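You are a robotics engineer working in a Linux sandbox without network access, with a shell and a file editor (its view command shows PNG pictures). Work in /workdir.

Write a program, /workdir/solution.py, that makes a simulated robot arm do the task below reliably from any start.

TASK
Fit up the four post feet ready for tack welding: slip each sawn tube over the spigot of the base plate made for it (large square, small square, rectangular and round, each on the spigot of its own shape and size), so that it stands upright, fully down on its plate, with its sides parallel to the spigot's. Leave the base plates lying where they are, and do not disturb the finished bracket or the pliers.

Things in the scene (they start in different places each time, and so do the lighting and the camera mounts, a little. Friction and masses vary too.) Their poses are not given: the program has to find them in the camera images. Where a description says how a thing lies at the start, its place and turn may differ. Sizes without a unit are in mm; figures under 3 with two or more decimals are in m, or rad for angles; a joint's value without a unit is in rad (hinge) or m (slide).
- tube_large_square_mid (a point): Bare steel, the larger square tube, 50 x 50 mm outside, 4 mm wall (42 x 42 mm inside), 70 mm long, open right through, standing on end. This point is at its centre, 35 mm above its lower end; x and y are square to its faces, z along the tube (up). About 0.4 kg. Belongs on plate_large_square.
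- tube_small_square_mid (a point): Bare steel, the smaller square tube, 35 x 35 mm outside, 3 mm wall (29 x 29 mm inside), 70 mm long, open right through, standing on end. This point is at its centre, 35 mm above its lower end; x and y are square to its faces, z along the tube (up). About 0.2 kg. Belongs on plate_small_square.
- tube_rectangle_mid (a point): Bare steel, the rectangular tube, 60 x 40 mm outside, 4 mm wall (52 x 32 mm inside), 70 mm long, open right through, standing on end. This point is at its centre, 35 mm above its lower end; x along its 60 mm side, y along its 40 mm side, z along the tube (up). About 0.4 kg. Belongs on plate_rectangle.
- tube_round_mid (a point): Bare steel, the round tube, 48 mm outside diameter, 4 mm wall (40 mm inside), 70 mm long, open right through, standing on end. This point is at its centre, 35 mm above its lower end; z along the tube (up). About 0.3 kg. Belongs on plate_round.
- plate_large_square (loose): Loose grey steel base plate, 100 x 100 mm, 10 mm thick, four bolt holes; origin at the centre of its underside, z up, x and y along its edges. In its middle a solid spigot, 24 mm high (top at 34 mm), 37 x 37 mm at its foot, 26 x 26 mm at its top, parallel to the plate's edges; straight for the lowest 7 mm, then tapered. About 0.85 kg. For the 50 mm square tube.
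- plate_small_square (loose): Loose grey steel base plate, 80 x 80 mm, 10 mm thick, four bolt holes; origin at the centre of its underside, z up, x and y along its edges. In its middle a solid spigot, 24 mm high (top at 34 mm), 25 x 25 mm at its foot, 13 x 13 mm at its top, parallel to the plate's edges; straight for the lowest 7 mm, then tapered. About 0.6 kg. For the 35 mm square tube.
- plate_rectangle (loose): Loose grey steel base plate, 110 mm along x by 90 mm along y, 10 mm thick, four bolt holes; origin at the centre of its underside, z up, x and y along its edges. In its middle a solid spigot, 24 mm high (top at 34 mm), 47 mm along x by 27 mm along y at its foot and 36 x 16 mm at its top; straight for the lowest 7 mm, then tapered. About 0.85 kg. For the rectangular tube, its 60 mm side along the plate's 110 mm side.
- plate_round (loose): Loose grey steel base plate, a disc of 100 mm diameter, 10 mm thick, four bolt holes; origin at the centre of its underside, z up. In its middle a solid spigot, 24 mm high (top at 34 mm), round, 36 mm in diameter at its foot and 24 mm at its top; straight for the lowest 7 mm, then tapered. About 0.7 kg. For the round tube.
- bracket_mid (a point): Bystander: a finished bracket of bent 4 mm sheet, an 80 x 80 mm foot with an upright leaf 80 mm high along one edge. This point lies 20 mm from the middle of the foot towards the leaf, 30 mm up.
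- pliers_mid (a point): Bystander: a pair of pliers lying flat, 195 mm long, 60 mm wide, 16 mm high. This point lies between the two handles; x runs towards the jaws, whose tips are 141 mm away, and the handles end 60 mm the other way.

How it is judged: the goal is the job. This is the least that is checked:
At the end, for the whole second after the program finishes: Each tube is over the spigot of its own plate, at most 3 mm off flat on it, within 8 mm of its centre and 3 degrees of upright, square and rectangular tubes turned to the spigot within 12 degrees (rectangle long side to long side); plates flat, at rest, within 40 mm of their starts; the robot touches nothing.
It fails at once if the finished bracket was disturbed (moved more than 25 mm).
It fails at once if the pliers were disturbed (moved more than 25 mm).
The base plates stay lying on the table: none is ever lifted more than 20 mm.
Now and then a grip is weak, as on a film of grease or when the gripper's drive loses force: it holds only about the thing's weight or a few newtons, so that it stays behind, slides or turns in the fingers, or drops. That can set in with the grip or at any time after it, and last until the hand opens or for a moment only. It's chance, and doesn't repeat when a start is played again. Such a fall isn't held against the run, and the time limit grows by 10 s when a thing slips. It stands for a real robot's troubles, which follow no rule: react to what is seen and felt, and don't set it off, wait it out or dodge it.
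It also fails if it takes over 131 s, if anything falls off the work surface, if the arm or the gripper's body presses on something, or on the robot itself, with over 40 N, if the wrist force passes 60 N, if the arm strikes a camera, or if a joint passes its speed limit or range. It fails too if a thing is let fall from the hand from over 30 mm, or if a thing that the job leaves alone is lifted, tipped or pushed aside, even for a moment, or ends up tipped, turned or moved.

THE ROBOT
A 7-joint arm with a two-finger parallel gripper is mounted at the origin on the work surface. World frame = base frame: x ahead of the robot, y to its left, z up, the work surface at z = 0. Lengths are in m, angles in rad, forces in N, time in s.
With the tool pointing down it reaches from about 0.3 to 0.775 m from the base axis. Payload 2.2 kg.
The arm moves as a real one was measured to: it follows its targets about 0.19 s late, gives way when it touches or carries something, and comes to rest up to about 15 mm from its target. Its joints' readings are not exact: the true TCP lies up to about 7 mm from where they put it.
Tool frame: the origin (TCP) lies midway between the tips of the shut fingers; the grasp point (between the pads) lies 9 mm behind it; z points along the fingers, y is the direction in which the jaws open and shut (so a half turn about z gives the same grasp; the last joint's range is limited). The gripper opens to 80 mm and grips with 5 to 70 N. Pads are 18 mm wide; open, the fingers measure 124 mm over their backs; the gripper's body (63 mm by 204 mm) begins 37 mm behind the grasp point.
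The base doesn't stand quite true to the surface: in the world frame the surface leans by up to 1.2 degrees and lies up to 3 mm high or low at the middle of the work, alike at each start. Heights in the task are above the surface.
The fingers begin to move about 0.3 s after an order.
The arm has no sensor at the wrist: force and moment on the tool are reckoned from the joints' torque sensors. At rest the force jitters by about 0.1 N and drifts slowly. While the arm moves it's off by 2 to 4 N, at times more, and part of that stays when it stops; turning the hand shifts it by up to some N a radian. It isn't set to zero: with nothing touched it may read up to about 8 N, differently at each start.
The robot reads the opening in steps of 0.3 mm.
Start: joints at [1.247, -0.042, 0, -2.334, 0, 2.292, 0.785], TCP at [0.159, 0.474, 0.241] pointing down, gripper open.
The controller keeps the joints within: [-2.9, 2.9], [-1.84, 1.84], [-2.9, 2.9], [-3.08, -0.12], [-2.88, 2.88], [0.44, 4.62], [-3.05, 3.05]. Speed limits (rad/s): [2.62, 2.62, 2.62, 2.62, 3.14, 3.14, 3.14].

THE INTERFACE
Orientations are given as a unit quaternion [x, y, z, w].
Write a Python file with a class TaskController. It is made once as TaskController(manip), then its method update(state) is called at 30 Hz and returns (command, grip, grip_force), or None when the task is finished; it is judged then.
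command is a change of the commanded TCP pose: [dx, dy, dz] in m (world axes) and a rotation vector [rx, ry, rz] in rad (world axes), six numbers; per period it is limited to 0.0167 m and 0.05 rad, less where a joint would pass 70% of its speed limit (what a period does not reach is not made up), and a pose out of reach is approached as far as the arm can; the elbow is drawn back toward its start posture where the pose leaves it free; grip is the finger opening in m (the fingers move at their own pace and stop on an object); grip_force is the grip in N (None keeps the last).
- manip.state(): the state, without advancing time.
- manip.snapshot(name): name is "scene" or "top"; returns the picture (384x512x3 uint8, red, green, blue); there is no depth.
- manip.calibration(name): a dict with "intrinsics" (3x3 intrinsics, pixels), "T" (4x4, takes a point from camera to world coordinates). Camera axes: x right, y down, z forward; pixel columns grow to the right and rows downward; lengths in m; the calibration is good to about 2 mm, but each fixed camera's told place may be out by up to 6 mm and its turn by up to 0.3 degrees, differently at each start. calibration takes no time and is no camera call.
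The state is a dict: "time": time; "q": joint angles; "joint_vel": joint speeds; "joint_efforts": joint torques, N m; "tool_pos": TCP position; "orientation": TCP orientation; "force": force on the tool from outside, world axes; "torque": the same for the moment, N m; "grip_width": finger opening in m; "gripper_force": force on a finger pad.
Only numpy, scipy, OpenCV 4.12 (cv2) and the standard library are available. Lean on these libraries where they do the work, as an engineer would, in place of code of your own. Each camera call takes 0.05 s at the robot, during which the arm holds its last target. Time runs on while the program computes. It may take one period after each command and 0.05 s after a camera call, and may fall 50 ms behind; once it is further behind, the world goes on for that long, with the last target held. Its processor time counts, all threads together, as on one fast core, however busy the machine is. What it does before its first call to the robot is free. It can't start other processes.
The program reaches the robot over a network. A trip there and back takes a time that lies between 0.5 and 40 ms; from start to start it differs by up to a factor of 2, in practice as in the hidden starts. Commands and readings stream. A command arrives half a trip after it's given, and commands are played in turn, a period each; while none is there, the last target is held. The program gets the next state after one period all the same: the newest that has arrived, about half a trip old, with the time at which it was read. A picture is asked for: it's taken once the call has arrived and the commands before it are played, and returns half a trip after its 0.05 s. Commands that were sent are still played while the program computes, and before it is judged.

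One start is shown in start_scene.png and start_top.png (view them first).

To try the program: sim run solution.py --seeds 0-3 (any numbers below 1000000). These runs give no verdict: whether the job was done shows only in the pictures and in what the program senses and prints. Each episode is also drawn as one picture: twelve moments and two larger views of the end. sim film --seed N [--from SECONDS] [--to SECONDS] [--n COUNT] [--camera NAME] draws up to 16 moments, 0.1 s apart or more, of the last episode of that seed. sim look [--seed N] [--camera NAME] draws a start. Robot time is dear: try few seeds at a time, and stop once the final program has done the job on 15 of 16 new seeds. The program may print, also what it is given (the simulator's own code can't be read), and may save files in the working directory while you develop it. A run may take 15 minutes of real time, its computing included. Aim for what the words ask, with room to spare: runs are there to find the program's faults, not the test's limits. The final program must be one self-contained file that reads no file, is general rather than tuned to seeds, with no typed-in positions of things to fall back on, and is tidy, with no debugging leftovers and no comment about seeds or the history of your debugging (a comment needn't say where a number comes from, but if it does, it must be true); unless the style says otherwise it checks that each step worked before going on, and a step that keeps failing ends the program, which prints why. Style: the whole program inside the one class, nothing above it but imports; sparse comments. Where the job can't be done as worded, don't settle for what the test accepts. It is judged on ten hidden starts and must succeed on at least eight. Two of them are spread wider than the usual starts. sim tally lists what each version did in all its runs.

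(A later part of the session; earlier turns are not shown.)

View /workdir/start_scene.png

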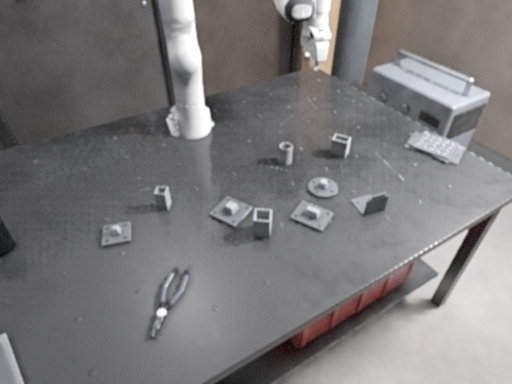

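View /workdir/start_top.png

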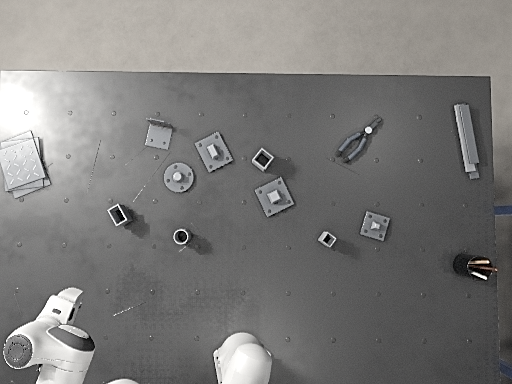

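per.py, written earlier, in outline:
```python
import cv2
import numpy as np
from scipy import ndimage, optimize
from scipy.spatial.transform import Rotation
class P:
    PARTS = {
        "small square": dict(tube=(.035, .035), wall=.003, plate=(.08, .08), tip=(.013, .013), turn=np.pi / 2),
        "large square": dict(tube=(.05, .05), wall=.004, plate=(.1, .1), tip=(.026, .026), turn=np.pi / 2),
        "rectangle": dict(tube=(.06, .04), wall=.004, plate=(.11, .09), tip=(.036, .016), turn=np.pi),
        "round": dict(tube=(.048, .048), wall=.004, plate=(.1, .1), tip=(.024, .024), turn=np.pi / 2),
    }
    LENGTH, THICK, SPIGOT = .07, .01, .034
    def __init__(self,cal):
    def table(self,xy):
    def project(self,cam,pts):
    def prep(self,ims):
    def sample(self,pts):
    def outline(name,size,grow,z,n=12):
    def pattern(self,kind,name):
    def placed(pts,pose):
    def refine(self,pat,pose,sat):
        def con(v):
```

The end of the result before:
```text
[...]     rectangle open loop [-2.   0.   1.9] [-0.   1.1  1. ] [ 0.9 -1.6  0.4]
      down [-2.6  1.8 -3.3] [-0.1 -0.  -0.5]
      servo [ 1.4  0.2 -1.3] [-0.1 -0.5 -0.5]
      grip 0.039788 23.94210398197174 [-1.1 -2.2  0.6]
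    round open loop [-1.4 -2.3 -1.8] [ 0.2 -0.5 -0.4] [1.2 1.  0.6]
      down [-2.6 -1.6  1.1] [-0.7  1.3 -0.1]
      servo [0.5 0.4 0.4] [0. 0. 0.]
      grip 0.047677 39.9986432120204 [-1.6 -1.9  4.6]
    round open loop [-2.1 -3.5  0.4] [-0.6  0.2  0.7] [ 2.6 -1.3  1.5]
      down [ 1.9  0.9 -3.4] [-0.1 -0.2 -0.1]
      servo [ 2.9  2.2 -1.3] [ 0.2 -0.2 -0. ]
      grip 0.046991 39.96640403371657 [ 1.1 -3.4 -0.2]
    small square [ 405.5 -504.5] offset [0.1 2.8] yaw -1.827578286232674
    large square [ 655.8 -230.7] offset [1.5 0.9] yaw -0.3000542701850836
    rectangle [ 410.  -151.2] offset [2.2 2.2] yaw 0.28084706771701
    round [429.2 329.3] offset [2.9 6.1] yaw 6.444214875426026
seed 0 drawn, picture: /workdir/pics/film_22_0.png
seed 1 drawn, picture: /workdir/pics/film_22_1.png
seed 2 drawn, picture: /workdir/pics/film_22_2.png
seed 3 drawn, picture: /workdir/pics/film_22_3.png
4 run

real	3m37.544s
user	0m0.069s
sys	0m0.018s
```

```bash
cd /workdir; ls data/e*; python3 -c "import matplotlib; print(matplotlib.__version__)"; cat > lg.py <<'E'
import pickle,glob,numpy as np,cv2
np.set_printoptions(precision=1,suppress=True,linewidth=200)
for f in sorted(glob.glob('data/e*.pkl')):
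    L,ims,cal=pickle.load(open(f,'rb'));print(f)
    g=np.array([l[0]['gripper_force'] for l in L]);w=np.array([l[0]['grip_width'] for l in L])
    for i in np.where((w[1:]<.079)&(w[:-1]>=.079))[0]: print('  ',np.round(g[i:i+50:2]).astype(int))
    print(w[i:i+70:2]*1e3)
    if '80472' in f:
        cv2.imwrite('pics/z.png',np.vstack([cv2.resize(ims[1][k][90:290,70:440,::-1],None,fx=4,fy=4,interpolation=cv2.INTER_CUBIC) for k in(0,1)]))
L,ims,cal=pickle.load(open('data/e51872.pkl','rb'))
for l in L[100:400:4]: print('%.2f'%l[0]['time'],l[1]*1e3,(l[0]['tool_pos'])*1e3,l[0]['force'],l[0]['torque']*100)
E
python3 lg.py
```

View /workdir/pics/film_22_1.png

View /workdir/pics/z.png

```text
data/e26102.pkl
data/e51872.pkl
data/e80472.pkl
data/e95652.pkl
data/e26102.pkl
   [ 0  0  0  0  0  0  0  8 40 40 40 40 40 40 40 40 40 40 40 40 40  0  0  0  0]
   [ 0  0  0  0  0  0  0  0 40 40 40 40 40 40 40 40 40 40 40 40 40  0  0  0  0]
   [ 0  0  0  0  0 40 40 40 40 40 40 40 40 40 40 40 40 40 40 40 40  0  0  0  0]
   [ 0  0  0  0  0 40 40 40 40 40 40 40 40 40 40 40 40 40 40 40 40  0  0  0  0]
   [ 0  0  0  0 40 40 40 40 40 40 40 40 40 40 40 40 40 40 40 40 40  0  0  0  0]
   [ 0  0  0  0  0  0  0 40 40 31 24 24 24 24 24 24 24 24 24 24 24  0  0  0  0]
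   [ 0  0  0  0  0  5 40 40 40 40 40 40 40 40 40 40 40 40 40 40 40  0  0  0  0]
   [ 0  0  0  0  1  0 40 40 40 40 40 40 40 40 40 40 40 40 40 40 40  0  0  0  0]
[79.2 74.4 68.3 61.7 55.2 48.4 47.  47.  47.  47.  47.  47.  47.  47.  47.  47.  47.  47.  47.  47.  47.  47.7 52.5 58.7 65.2 71.7 77.5 79.6 79.9 79.9 79.9 79.9 79.9 79.9 79.9]
data/e51872.pkl
   [ 0  0  0  0  0  0  0  1 40 40 40 40 40 40 40 40 40 40 40 40 40  0  0  0  0]
   [ 0  0  0  0  0  0  0  1 40 40 40 40 40 40 40 40 40 40 40 40 40  0  0  0  0]
   [ 0  0  0  0  0 40 40 40 40 40 40 40 40 40 40 40 40 40 40 40 40  0  0  0  0]
   [ 0  0  0  0  0 40 40 40 40 40 40 40 40 40 40 40 40 40 40 40 40  0  0  0  0]
   [ 0  0  0  0 40 40 40 40 40 40 40 40 40 40 40 40 40 40 40 40 40  0  0  0  0]
   [ 0  0  0  0  0  1  0 40 40 40 40 40 40 40 40 40 40 40 40 40 40  0  0  0  0]
   [ 0  0  0  0  0  1 40 40 40 40 40 40 40 40 40 40 40 40 40 40 40  0  0  0  0]
   [ 0  0  0  0  1 10 40 40 40 40 40 40 40 40 40 40 40 40 40 40 40  0  0  0  0]
[79.2 74.4 68.3 61.7 55.2 48.7 47.7 47.7 47.7 47.7 47.7 47.7 47.7 47.7 47.7 47.7 47.7 47.7 47.7 47.7 47.7 48.7 53.2 59.3 65.9 72.7 77.9 79.6 79.9 79.9 79.9 79.9 79.9 79.9 79.9]
data/e80472.pkl
   [ 0  0  0  0  0  0  0  0 40 40 40 40 40 40 40 40 40 40 40 40 40  0  0  0  0]
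   [ 0  0  0  0  0  0  0  4 40 40 40 40 40 40 40 40 40 40 40 40 40  0  0  0  0]
   [ 0 34 34 34 34 34 34 34 34 34 34 34 34 34 34 34 34 34 34 34 34  5  0  0  0]
   [ 2  2  2  2  2  2  2 10 14 18 21  5  4  4  4  4  4  5  5  5  5  3  3  3  3]
   [ 0  0  0  0  0  0  0 40 40 40 40 40 40 40 40 40 40 40 40 40 40  0  0  0  0]
   [ 0  0  0  0 40 40 40 40 40 40 40 40 40 40 40 40 40 40 40 40 40  0  0  0  0]
   [ 0  0  0  1 38 38 38 38 38 38 38 38 38 38 38 38 38 38 38 38 38  1  0  0  0]
   [ 0  0  0  0  0  0  1 13 11  9  5  6  3  1  6  2  2  2  2  2  2  2  2  2  2]
[79.2 74.4 68.3 61.7 55.2 48.4 41.8 35.3 28.8 22.3 15.4  8.6  2.7  0.7  0.3  0.3  0.3  0.3  0.3  0.3  0.3  1.   5.8 12.  18.5 25.4 31.9 38.8 45.3 51.8 58.7 65.2 72.  77.5 79.6]
data/e95652.pkl
   [ 0  0  0  0  0  0  0  1 40 40 40 40 40 40 40 40 40 40 40 40 40  0  0  0  0]
   [ 0  0  0  0  0  0  0  1 40 40 36 28 27 27 27 27 27 27 27 27 27  0  0  0  0]
   [ 0  0  0  0  0 40 40 40 40 40 40 40 40 40 40 40 40 40 40 40 40  0  0  0  0]
   [ 0  0  0  0  0 40 40 40 12 10 10 10 10 10 10 10 10 10 10 10 10  0  0  0  0]
   [ 0  0  0  0  0  0  0 40 40 40 40 40 40 40 40 40 40 40 40 40 40  0  0  0  0]
   [ 0  0  0  0 40 40 40 40 40 40 40 40 40 40 40 40 40 40 40 40 40  0  0  0  0]
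   [ 0  0  0  0  0  0 39 39 39 39 39 39 39 39 39 39 39 39 39 39 39  0  0  0  0]
   [ 0  0  0  0  0  1 40 40 40 40 40 40 40 40 40 40 40 40 40 40 40  1  0  0  0]
[79.2 74.4 68.3 61.7 55.2 48.4 47.3 47.3 47.3 47.3 47.3 47.3 47.3 47.3 47.3 47.3 47.3 47.3 47.3 47.3 47.3 48.  52.8 59.  65.5 72.4 77.9 79.6 79.9 79.9 79.9 79.9 79.9 79.9 79.9]
3.76 [483.  -93.4 133.5] [412.6 -55.7 199.7] [ 5.4 -3.2 -2.7] [-66.7 -81.  -34.9]
3.89 [ 502.1 -103.1  116.1] [448.  -74.6 167.8] [ 6.5 -3.8 -2.5] [ -74.3 -100.   -35.7]
4.03 [ 508.8 -106.5  110. ] [476.3 -91.9 138.3] [ 6.6 -2.4 -3. ] [ -46.  -101.5  -29.3]
4.16 [ 508.8 -106.5  110. ] [ 494.  -102.3  116.5] [ 7.2 -3.6 -3.3] [ -59.4 -115.3  -31. ]
4.29 [ 508.8 -106.5  110. ] [ 501.2 -105.9  106.6] [ 7.4 -4.3 -4. ] [ -81.4 -123.1  -36.9]
4.42 [ 508.8 -106.5  110. ] [ 503.5 -105.8  106. ] [ 6.  -4.2 -4.8] [-89.1 -97.6 -32.2]
4.56 [ 508.8 -106.5  110. ] [ 504.6 -105.6  106.4] [ 6.  -4.6 -4.2] [-97.3 -97.9 -33.3]
4.69 [ 508.8 -106.5  110. ] [ 504.9 -105.3  106.2] [ 5.5 -4.7 -4. ] [-95.7 -92.1 -32.6]
4.83 [ 508.8 -106.5  110. ] [ 505.  -105.   105.8] [ 5.6 -4.9 -4.1] [-98.4 -93.5 -32.7]
4.96 [ 509.8 -107.   111.2] [ 505.1 -104.7  105.6] [ 5.4 -4.8 -4.4] [-100.3  -90.2  -33.9]
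5.09 [ 510.8 -107.6  112.5] [ 505.7 -104.6  105.6] [ 5.4 -5.  -4.2] [-103.2  -87.9  -32.5]
5.22 [ 511.4 -108.1  113.6] [ 507.  -104.9  106.1] [ 4.8 -5.3 -3.5] [-105.   -77.4  -32.8]
5.36 [ 511.7 -108.4  114.6] [ 508.2 -105.6  106.8] [ 5.  -4.7 -4. ] [-97.7 -78.8 -30.4]
5.49 [ 511.7 -108.6  115.3] [ 508.8 -106.2  107.7] [ 5.3 -5.  -4.1] [-101.5  -83.6  -33.9]
5.62 [ 511.6 -108.6  115.8] [ 509.3 -106.7  108.8] [ 5.2 -4.6 -4.6] [-100.6  -80.1  -34.1]
5.76 [ 511.4 -108.5  116. ] [ 509.7 -107.   109.6] [ 5.7 -4.8 -4.6] [-101.   -86.3  -34.4]
5.89 [ 511.1 -108.3  116. ] [ 509.9 -107.1  110.1] [ 5.7 -4.6 -4.8] [-97.6 -91.9 -35.5]
6.03 [ 510.7 -108.2  115.9] [ 510.  -107.2  110.3] [ 5.8 -4.6 -4.8] [-98.5 -87.4 -35.2]
6.16 [ 510.7 -108.2  103.7] [ 510.  -107.   110.3] [ 5.8 -4.4 -4.9] [-95.7 -90.  -35.5]
6.29 [ 510.7 -108.2   76.2] [ 510.3 -106.7  109.9] [ 6.3 -4.6 -4. ] [-96.2 -96.3 -36.5]
6.42 [ 510.7 -108.2   54.1] [ 509.6 -106.7  100.9] [ 6.2 -4.5 -0.5] [ -81.6 -101.1  -37.1]
6.56 [ 510.7 -108.2   50.9] [ 507.3 -106.9   78.2] [ 5.7 -4.5 -2.5] [-80.6 -92.7 -33.3]
6.69 [ 510.7 -108.2   50.9] [ 503.4 -106.7   55.7] [ 6.5 -2.7 -4. ] [ -55.9 -107.7  -34.9]
6.83 [ 510.7 -108.2   50.9] [ 502.4 -106.6   47.1] [ 5.1 -3.1 -3.8] [-64.  -83.5 -28.7]
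6.96 [ 510.7 -108.2   50.9] [ 504.6 -106.8   47.9] [ 4.4 -3.3 -3.2] [-67.  -72.2 -25.4]
7.09 [ 511.3 -108.    50.1] [ 506.3 -107.1   48.8] [ 4.  -3.1 -4. ] [-68.1 -61.2 -23.9]
7.22 [ 511.9 -107.9   49. ] [ 506.6 -107.    48.9] [ 4.2 -3.  -3.9] [-64.3 -65.  -25.6]
7.36 [ 512.5 -107.8   47.9] [ 506.8 -106.7   48.9] [ 4.4 -3.5 -4.1] [-72.2 -66.7 -25.2]
7.49 [ 513.  -107.8   46.8] [ 507.  -106.5   48.9] [ 4.9 -3.7 -4.2] [-79.1 -74.9 -28.4]
7.62 [ 513.5 -107.9   45.7] [ 507.3 -106.3   48.9] [ 5.3 -3.4 -4.3] [-74.5 -82.1 -31.4]
7.76 [ 513.8 -108.    44.7] [ 507.7 -106.2   48.4] [ 5.8 -3.1 -4.2] [-69.5 -89.7 -33. ]
7.89 [ 514.  -108.1   43.9] [ 508.1 -106.1   47.4] [ 6.2 -3.2 -3.6] [-69.  -97.6 -35.1]
8.03 [ 514.1 -108.2   43.5] [ 508.5 -106.1   46.2] [ 6.2 -3.4 -3.3] [ -69.1 -100.1  -35.4]
8.16 [ 514.1 -108.3   43.3] [ 508.9 -106.2   45.3] [ 6.7 -3.1 -3.1] [ -64.7 -108.5  -36.3]
8.29 [ 514.1 -108.4   43.3] [ 509.1 -106.4   44.8] [ 6.2 -3.3 -2.6] [ -67.7 -101.9  -34.1]
8.43 [ 514.1 -108.4   43.3] [ 509.3 -106.5   44.6] [ 6.1 -3.5 -2.4] [-66.5 -98.4 -34.7]
8.56 [ 514.1 -108.4   43.3] [ 509.4 -106.5   44.6] [ 6.1 -3.3 -2.3] [-65.2 -98.4 -33.3]
8.69 [ 514.1 -108.4   43.3] [ 509.4 -106.5   44.6] [ 6.  -3.4 -2.4] [-66.6 -99.2 -34.1]
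8.82 [ 514.1 -108.4   43.3] [ 509.4 -106.5   44.5] [ 6.1 -3.4 -2.4] [ -66.6 -100.1  -34.6]
8.96 [ 514.1 -108.4   43.3] [ 509.4 -106.7   44.5] [ 6.  -3.9 -2.5] [-75.3 -93.8 -34.7]
9.09 [ 514.1 -108.4   43.3] [ 509.3 -107.    44.5] [ 5.2 -3.9 -1.8] [-80.6 -82.1 -33.6]
9.22 [ 514.1 -108.4   43.3] [ 509.3 -107.    44.5] [ 5.1 -4.  -1.5] [-81.3 -77.9 -33.9]
9.36 [ 514.1 -108.4   43.3] [ 509.4 -107.    44.5] [ 5.2 -3.8 -1.6] [-81.6 -81.8 -34.3]
9.49 [ 514.1 -108.4   43.3] [ 509.4 -107.    44.5] [ 5.2 -4.  -1.6] [-82.9 -80.  -34.1]
9.62 [ 514.1 -108.4   43.3] [ 509.4 -107.    44.5] [ 5.2 -3.9 -1.4] [-82.8 -80.1 -32.7]
9.76 [ 514.1 -108.4   43.3] [ 509.4 -107.    44.5] [ 5.1 -4.2 -1.4] [-84.9 -78.5 -34.3]
9.89 [ 514.1 -108.4   43.3] [ 509.5 -107.    44.5] [ 5.  -4.2 -1.4] [-84.9 -77.4 -34.4]
10.03 [ 514.1 -108.4   43.3] [ 509.5 -106.8   44.4] [ 5.4 -4.4 -2.8] [-82.5 -87.2 -32.1]
10.16 [ 514.1 -108.4   43.3] [ 509.5 -106.6   44.4] [ 5.7 -4.1 -2.3] [-78.5 -93.1 -32.8]
10.29 [ 514.1 -108.4   43.3] [ 509.5 -106.5   44.4] [ 5.7 -4.4 -2.4] [-83.2 -94.  -33.4]
10.43 [ 514.1 -108.4   43.3] [ 509.5 -106.6   44.4] [ 5.8 -4.3 -2.3] [-80.9 -93.3 -33.9]
10.56 [ 514.1 -108.4   43.3] [ 509.5 -106.6   44.4] [ 5.6 -4.1 -2.4] [-80.9 -94.4 -34.8]
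10.69 [ 514.1 -108.4   52.6] [ 509.5 -106.6   44.4] [ 5.8 -4.1 -2.3] [-78.9 -96.3 -34.1]
10.82 [ 514.1 -108.4   85.8] [ 510.1 -106.7   44.7] [ 5.2 -4.3 -2.7] [-79.4 -89.3 -35.4]
10.96 [ 514.1 -108.4  119. ] [ 513.5 -107.2   52.5] [ 6.  -3.6 -7. ] [-83.  -94.7 -35.9]
11.09 [ 514.1 -108.4  128.3] [ 518.  -107.2   79. ] [ 5.5 -4.9 -5.8] [-104.8  -79.7  -34. ]
11.22 [ 514.  -108.3  127.9] [ 521.3 -107.3  112. ] [ 5.7 -4.7 -3.7] [-103.3  -82.1  -34.2]
11.36 [ 513.8 -108.2  127.1] [ 521.9 -107.5  128.8] [ 4.6 -4.4 -4. ] [-97.4 -62.9 -30. ]
11.49 [ 513.5 -108.1  126. ] [ 519.3 -107.   128.6] [ 5.8 -4.6 -4.6] [-96.5 -85.6 -36. ]
11.62 [ 513.  -108.   124.4] [ 516.  -106.4  126.1] [ 6.2 -4.6 -2.7] [-85.5 -99.2 -39.9]
11.76 [ 512.5 -107.8  122.6] [ 514.5 -106.2  124.9] [ 6.9 -6.5 -2.1] [-118.  -111.4  -48.2]
11.89 [ 511.9 -107.6  120.7] [ 513.3 -107.   124.1] [ 8.5 -6.8 -3.3] [-124.  -131.5  -52.8]
12.03 [ 511.3 -107.4  118.6] [ 512.2 -107.4  122.8] [ 6.6 -8.9 -3.9] [-160.9 -100.4  -54.2]
12.16 [ 510.7 -107.2  116.6] [ 511.1 -107.3  120.9] [ 5.9 -8.1 -2.7] [-143.4  -93.   -47.1]
12.29 [ 510.2 -107.   114.7] [ 510.1 -107.3  118.8] [ 3.4 -7.7 -2.4] [-132.6  -51.8  -38.8]
12.43 [ 509.7 -106.8  113. ] [ 509.2 -107.1  116.8] [ 2.9 -9.6 -2.8] [-165.3  -44.6  -45.4]
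12.56 [ 509.3 -106.7  111.7] [ 508.4 -106.9  115.1] [ 3.1 -9.3 -2.5] [-157.6  -49.8  -41.9]
12.69 [ 509.  -106.6  110.7] [ 507.7 -106.6  113.6] [ 2.1 -9.8 -2.6] [-164.6  -34.2  -42.7]
12.82 [ 508.8 -106.6  110.1] [ 507.2 -106.4  112.4] [ 2.8 -9.7 -2.2] [-162.4  -45.4  -37.9]
12.96 [ 508.8 -106.5  110. ] [ 506.9 -106.3  111.5] [  1.6 -11.4  -1.8] [-192.5  -27.5  -45.6]
13.09 [ 508.8 -106.5  110. ] [ 506.7 -106.3  111.1] [  1.8 -10.9  -1.6] [-184.7  -34.5  -41.2]
13.22 [ 508.8 -106.5  110. ] [ 506.7 -106.3  111.1] [  1.4 -11.3  -1.6] [-188.1  -28.7  -42. ]
13.36 [ 508.8 -106.5  110. ] [ 506.7 -106.3  111.1] [  0.8 -11.4  -1.6] [-194.3  -17.4  -43.3]
13.49 [ 508.8 -106.5  110. ] [ 506.7 -106.3  111.1] [  0.4 -11.2  -1.6] [-189.8   -8.8  -45.9]
13.62 [ 508.8 -106.5  110. ] [ 506.7 -106.3  111.1] [  0.6 -11.4  -1.6] [-193.1  -13.3  -44. ]
Traceback (most recent call last):
  File "<string>", line 1, in <module>
    import matplotlib; print(matplotlib.__version__)
    ^^^^^^^^^^^^^^^^^
ModuleNotFoundError: No module named 'matplotlib'
```

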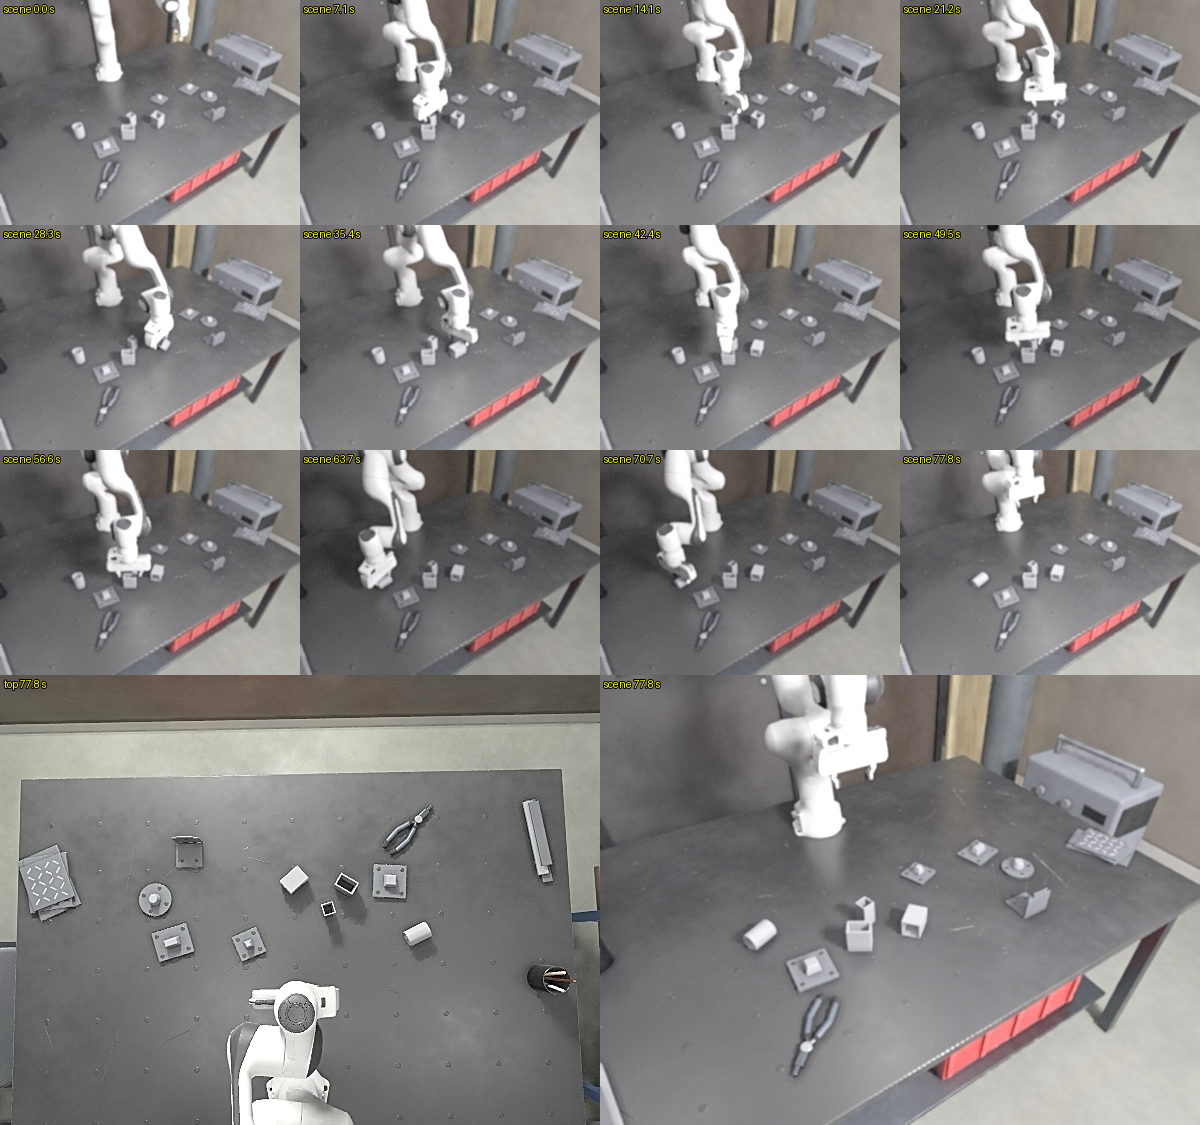

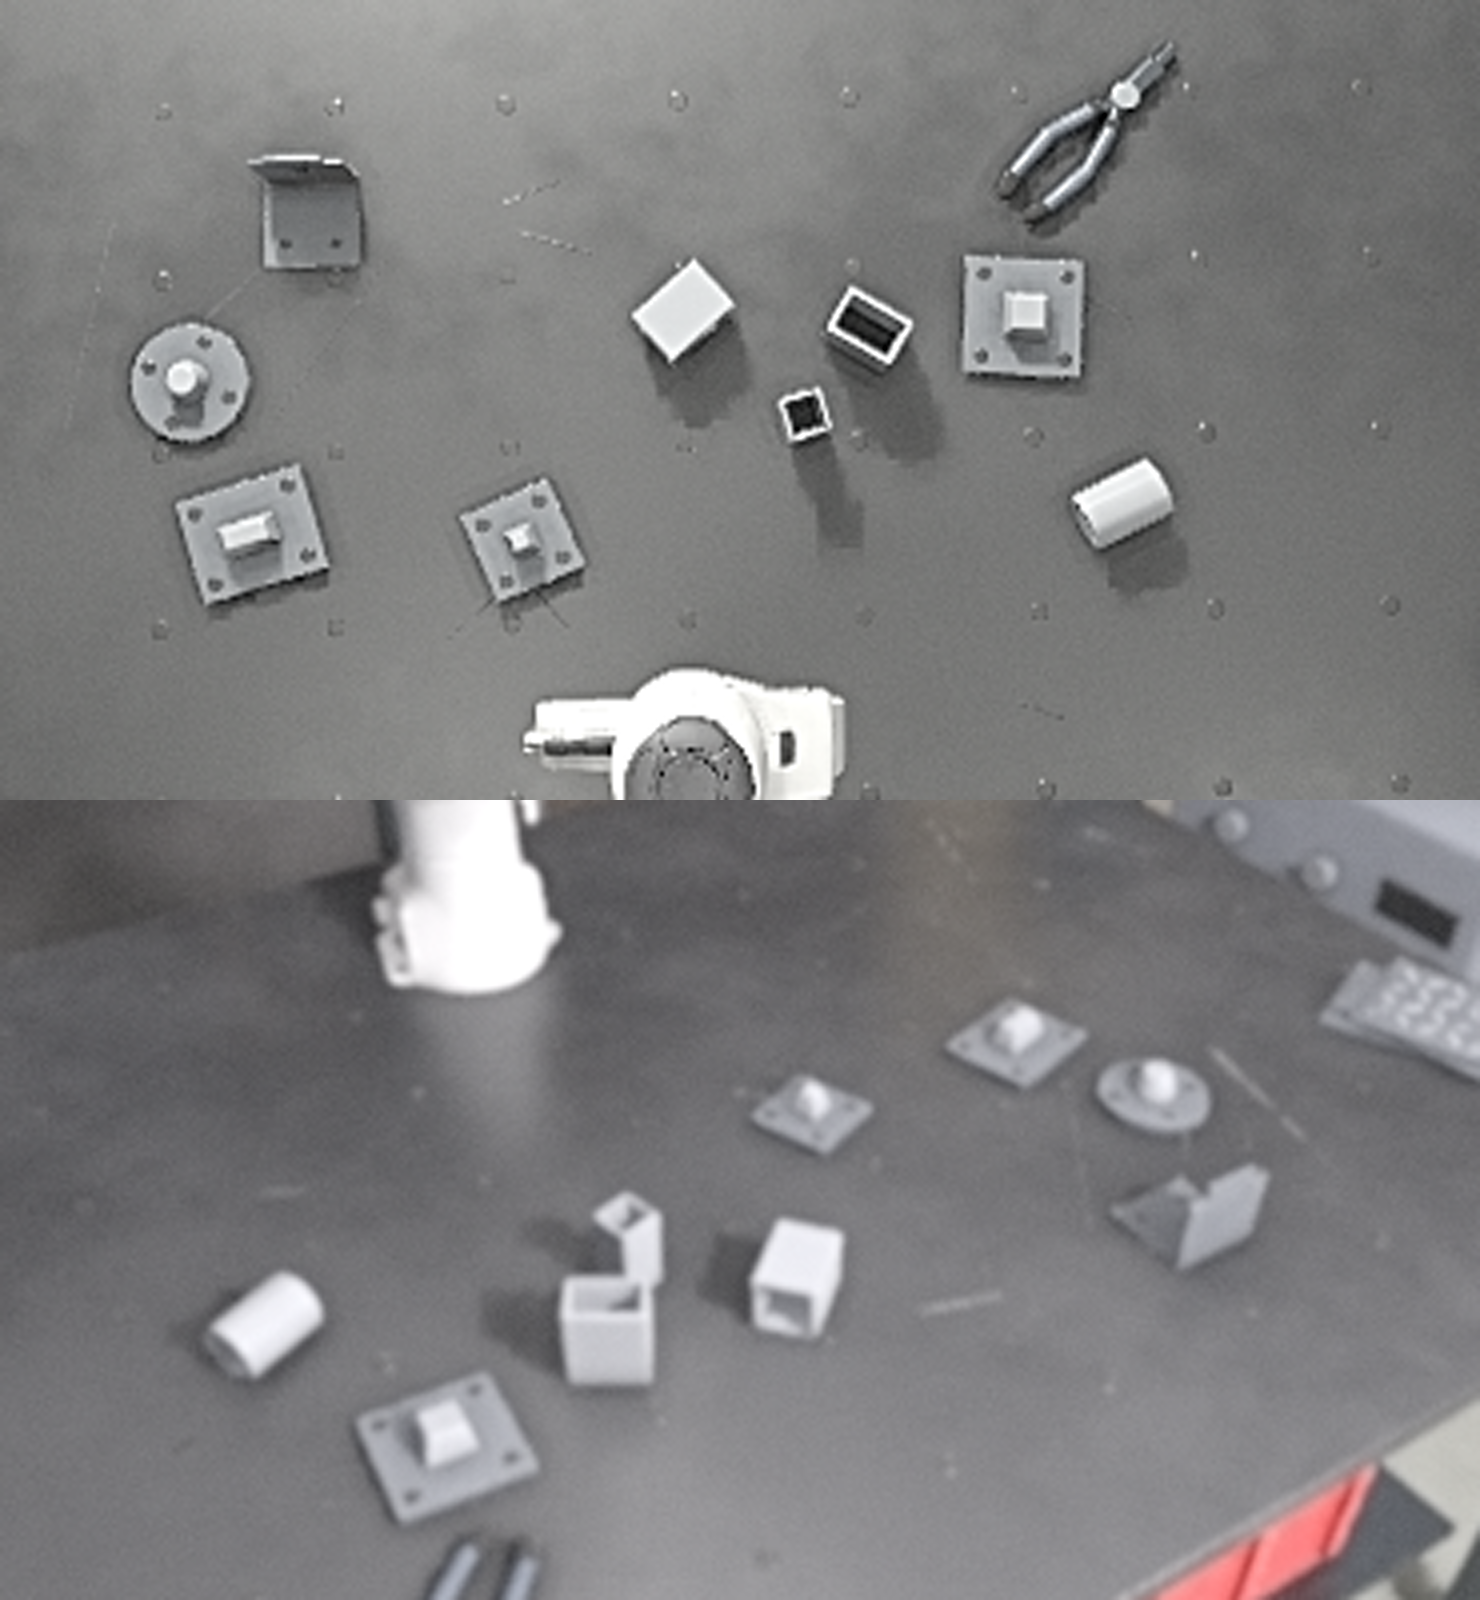

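```bash
cd /workdir; cat > idn.py <<'E'
import pickle,glob,numpy as np
from scipy.spatial.transform import Rotation as Ro
from scipy import optimize,ndimage
np.set_printoptions(precision=3,suppress=True,linewidth=200)
DH=[(0,.333,0),(0,0,-1),(0,.316,1),(.0825,0,1),(-.0825,.384,-1),(0,0,1),(.088,0,1)]
def jac(q,tcp):
    R=np.eye(3);p=np.zeros(3);c=[]
    for (a,d,al),t in zip(DH,q):
        p=p+a*R[:,0];R=R@Ro.from_euler('XZ',[al*np.pi/2,t]).as_matrix();p=p+d*R[:,2];c.append(np.r_[np.cross(R[:,2],tcp-p),R[:,2]])
    return np.array(c).T,R.T@(tcp-p)
D=[]
for f in['26102','51872','95652']:
    L=pickle.load(open(f'data/e{f}.pkl','rb'))[0][90:]
    q=np.array([l[0]['q'] for l in L]);qd=np.array([l[0]['joint_vel'] for l in L]);J=np.array([jac(l[0]['q'],l[0]['tool_pos'])[0] for l in L])
    D.append((L,q,qd,J));print(jac(q[500],L[500][0]['tool_pos'])[1])
def dahl(q,w):
    s=np.zeros(7);S=[]
    for d in np.diff(q,axis=0,prepend=q[:1]): s=s+(np.sign(d)-s)*(1-np.exp(-abs(d)/w));S.append(s)
    return np.array(S)
for dl in(1,2,3,4):
  for w in(.0002,.0006,.002):
    E=[];S=[];V=[];JJ=[];A=[]
    for L,q,qd,J in D:
        cp=np.array([l[1] for l in L]);cR=Ro.from_quat([l[2] for l in L]);p=np.array([l[0]['tool_pos'] for l in L]);R=Ro.from_quat([l[0]['orientation'] for l in L])
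        E.append(np.c_[cp[:-dl]-p[dl:],(cR[:-dl]*R[dl:].inv()).as_rotvec()]);S.append(dahl(ndimage.gaussian_filter1d(q,1,axis=0),w)[dl:]);V.append(qd[dl:]);JJ.append(J[dl:]);A.append(np.gradient(qd,axis=0)[dl:]*30)
    E,S,V,JJ,A=[np.concatenate(x)[::3] for x in(E,S,V,JJ,A)]
    W=np.array([1,1,1,.2,.2,.2])*1e3
    def res(x):
        Kq,F,B,M=np.exp(x[:7]),x[7:14],x[14:21],x[21:28];Kx=np.r_[[750]*3,[x[28]]*3];Bx=np.r_[[x[29]]*3,[x[30]]*3];Mx=np.r_[[x[31]]*3,0,0,0]
        JT=JJ.transpose(0,2,1);K=JT*Kx@JJ+np.diag(Kq)
        tau=(F*S+B*V+M*A)[...,None]+JT*Bx@JJ@V[...,None]+JT*Mx@JJ@A[...,None]
        return (((JJ@np.linalg.solve(K,tau))[...,0]-E)*W).ravel()
    x0=np.r_[np.log([40,30,50,25,35,25,10]),[1]*4,[.3]*3,4,6,5,5,3,2,1,[.3]*7,15,37,2,2]
    r=optimize.least_squares(lambda x:np.r_[res(x),5*(x-x0)[:7]],x0,loss='soft_l1',max_nfev=25)
    print(dl,w,res(r.x).reshape(-1,6).std(0),'\n  Kq',np.exp(r.x[:7]),'F',r.x[7:14],'\n  B',r.x[14:21],'M',r.x[21:28],r.x[28:])
E
OMP_NUM_THREADS=1 python3 idn.py
cat > by.py <<'E'
from per import *
import pickle,glob
T=[]
for f in sorted(glob.glob('data/g*.pkl'))[:12]:
    d=pickle.load(open(f,'rb'));p=P({'top':d['top_cal']});r=[]
    for cy in(.35,-.33):
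        g=np.stack(np.meshgrid(.76-np.arange(-.15,.15,.001),cy-np.arange(-.15,.15,.001),[.006],indexing='ij'),-1)[:,:,0]
        r.append(cv2.remap(d['top'][0],p.project('top',g).astype(np.float32),None,cv2.INTER_CUBIC))
    T.append(np.hstack(r))
cv2.imwrite('pics/z.png',np.vstack([np.hstack(T[i:i+3]) for i in range(0,12,3)])[...,::-1])
E
python3 by.py
```

View /workdir/pics/z.png

```text
[-0.     0.     0.219]
[-0.     0.     0.219]
[-0.     0.     0.219]
1 0.0002 [2.139 2.11  4.699 1.239 1.655 1.319] 
  Kq [103.279 111.397 135.719   0.114 107.535 120.504  14.584] F [0.803 1.061 0.657 0.663 1.    2.007 0.271] 
  B [29.759 28.68  29.423  7.63  20.044 21.683  2.623] M [1.389 3.193 1.449 0.079 0.238 1.418 0.443] [13.62  94.871  3.202 12.735]
1 0.0006 [2.231 2.11  4.796 1.274 1.749 1.361] 
  Kq [107.646 113.719 141.129   0.395 109.314 117.187  17.569] F [0.673 0.949 0.477 0.662 0.854 1.749 0.293] 
  B [31.546 29.621 31.676  7.698 21.153 21.764  3.215] M [1.316 3.252 1.558 0.09  0.371 1.381 0.499] [13.843 95.212  3.29  12.752]
1 0.002 [2.346 2.252 4.874 1.294 1.831 1.413] 
  Kq [ 80.26  112.034 138.113   1.506  97.141 113.414  40.609] F [0.405 0.836 0.304 0.631 0.546 1.498 0.511] 
  B [26.262 29.628 28.8    8.094 19.181 21.698  7.574] M [0.561 3.217 1.544 0.085 0.301 1.393 0.907] [14.56  94.148  3.756 13.116]
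2 0.0002 [1.964 1.837 3.59  1.167 1.607 1.081] 
  Kq [ 96.85  128.2   113.448   0.229  88.965 110.933   6.902] F [1.132 1.134 0.857 0.711 1.147 1.895 0.217] 
  B [21.439 30.051 19.475  6.048 13.269 17.622  1.021] M [ 0.496  3.046 -0.271 -0.231 -0.339  1.089  0.215] [17.38  82.459  3.238 11.692]
2 0.0006 [2.067 1.862 3.688 1.194 1.71  1.136] 
  Kq [ 94.129 129.505 111.101   0.273  89.125 109.691   7.18 ] F [1.055 1.009 0.755 0.711 1.079 1.689 0.227] 
  B [21.059 30.765 19.317  5.981 13.634 18.062  1.048] M [ 0.352  3.061 -0.229 -0.226 -0.334  1.088  0.23 ] [18.9   82.696  3.53  11.827]
2 0.002 [2.187 1.955 3.776 1.219 1.792 1.198] 
  Kq [ 79.81  131.917 108.787   0.316  88.51  107.584  18.397] F [0.692 0.911 0.424 0.68  0.774 1.497 0.355] 
  B [19.569 31.639 18.313  6.078 13.99  18.241  2.756] M [ 0.113  3.088 -0.001 -0.231 -0.104  1.105  0.363] [19.993 82.486  3.94  12.068]
3 0.0002 [1.837 1.625 2.872 1.12  1.571 0.907] 
  Kq [141.449 176.895 132.694   0.545 119.869 107.68    3.108] F [1.421 1.352 0.882 0.799 1.421 1.81  0.115] 
  B [21.795 36.133 17.766  4.744 15.677 14.694  0.441] M [ 0.023  3.23  -1.107 -0.492 -0.605  0.732  0.046] [10.363 68.789  1.505  9.592]
3 0.0006 [1.931 1.626 2.963 1.146 1.674 0.958] 
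  Kq [168.25  190.585 144.293   0.275 147.909 104.187   3.105] F [1.527 1.289 0.832 0.81  1.624 1.584 0.126] 
  B [25.847 39.286 20.024  4.881 20.013 14.686  0.455] M [ 0.026  3.44  -1.072 -0.517 -0.748  0.728  0.051] [12.227 67.633  1.77   9.765]
3 0.002 [2.058 1.663 3.042 1.173 1.765 1.008] 
  Kq [169.572 195.182 138.867   0.202 152.12  101.07    2.86 ] F [1.487 1.176 0.692 0.782 1.604 1.409 0.133] 
  B [26.385 40.732 20.114  4.947 21.163 14.681  0.433] M [-0.064  3.476 -1.042 -0.502 -0.774  0.743  0.056] [14.002 67.178  2.023 10.051]
4 0.0002 [1.756 1.571 2.596 1.096 1.529 0.849] 
  Kq [163.541 219.02  117.923   0.669 123.885 101.068   2.428] F [1.624 1.53  0.779 0.887 1.423 1.705 0.084] 
  B [16.501 38.124 10.054  3.947 12.899 11.077  0.271] M [-0.668  2.76  -1.476 -0.598 -0.777  0.355 -0.007] [ 7.406 52.874  0.821  7.173]
4 0.0006 [1.86  1.58  2.672 1.121 1.632 0.894] 
  Kq [170.421 228.02  116.675   0.303 136.755  95.87    3.056] F [1.657 1.405 0.706 0.884 1.528 1.501 0.116] 
  B [17.51  40.27  10.518  3.824 14.535 10.926  0.352] M [-0.746  2.86  -1.504 -0.625 -0.847  0.361 -0.009] [10.824 51.968  1.198  7.478]
4 0.002 [2.    1.62  2.735 1.148 1.728 0.939] 
  Kq [163.526 224.737 112.894   0.673 133.176  92.524   2.947] F [1.589 1.23  0.613 0.847 1.457 1.343 0.126] 
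  B [17.003 40.39  10.778  3.995 14.486 10.988  0.352] M [-0.789  2.822 -1.476 -0.626 -0.8    0.402 -0.01 ] [12.639 51.571  1.397  7.799]
```

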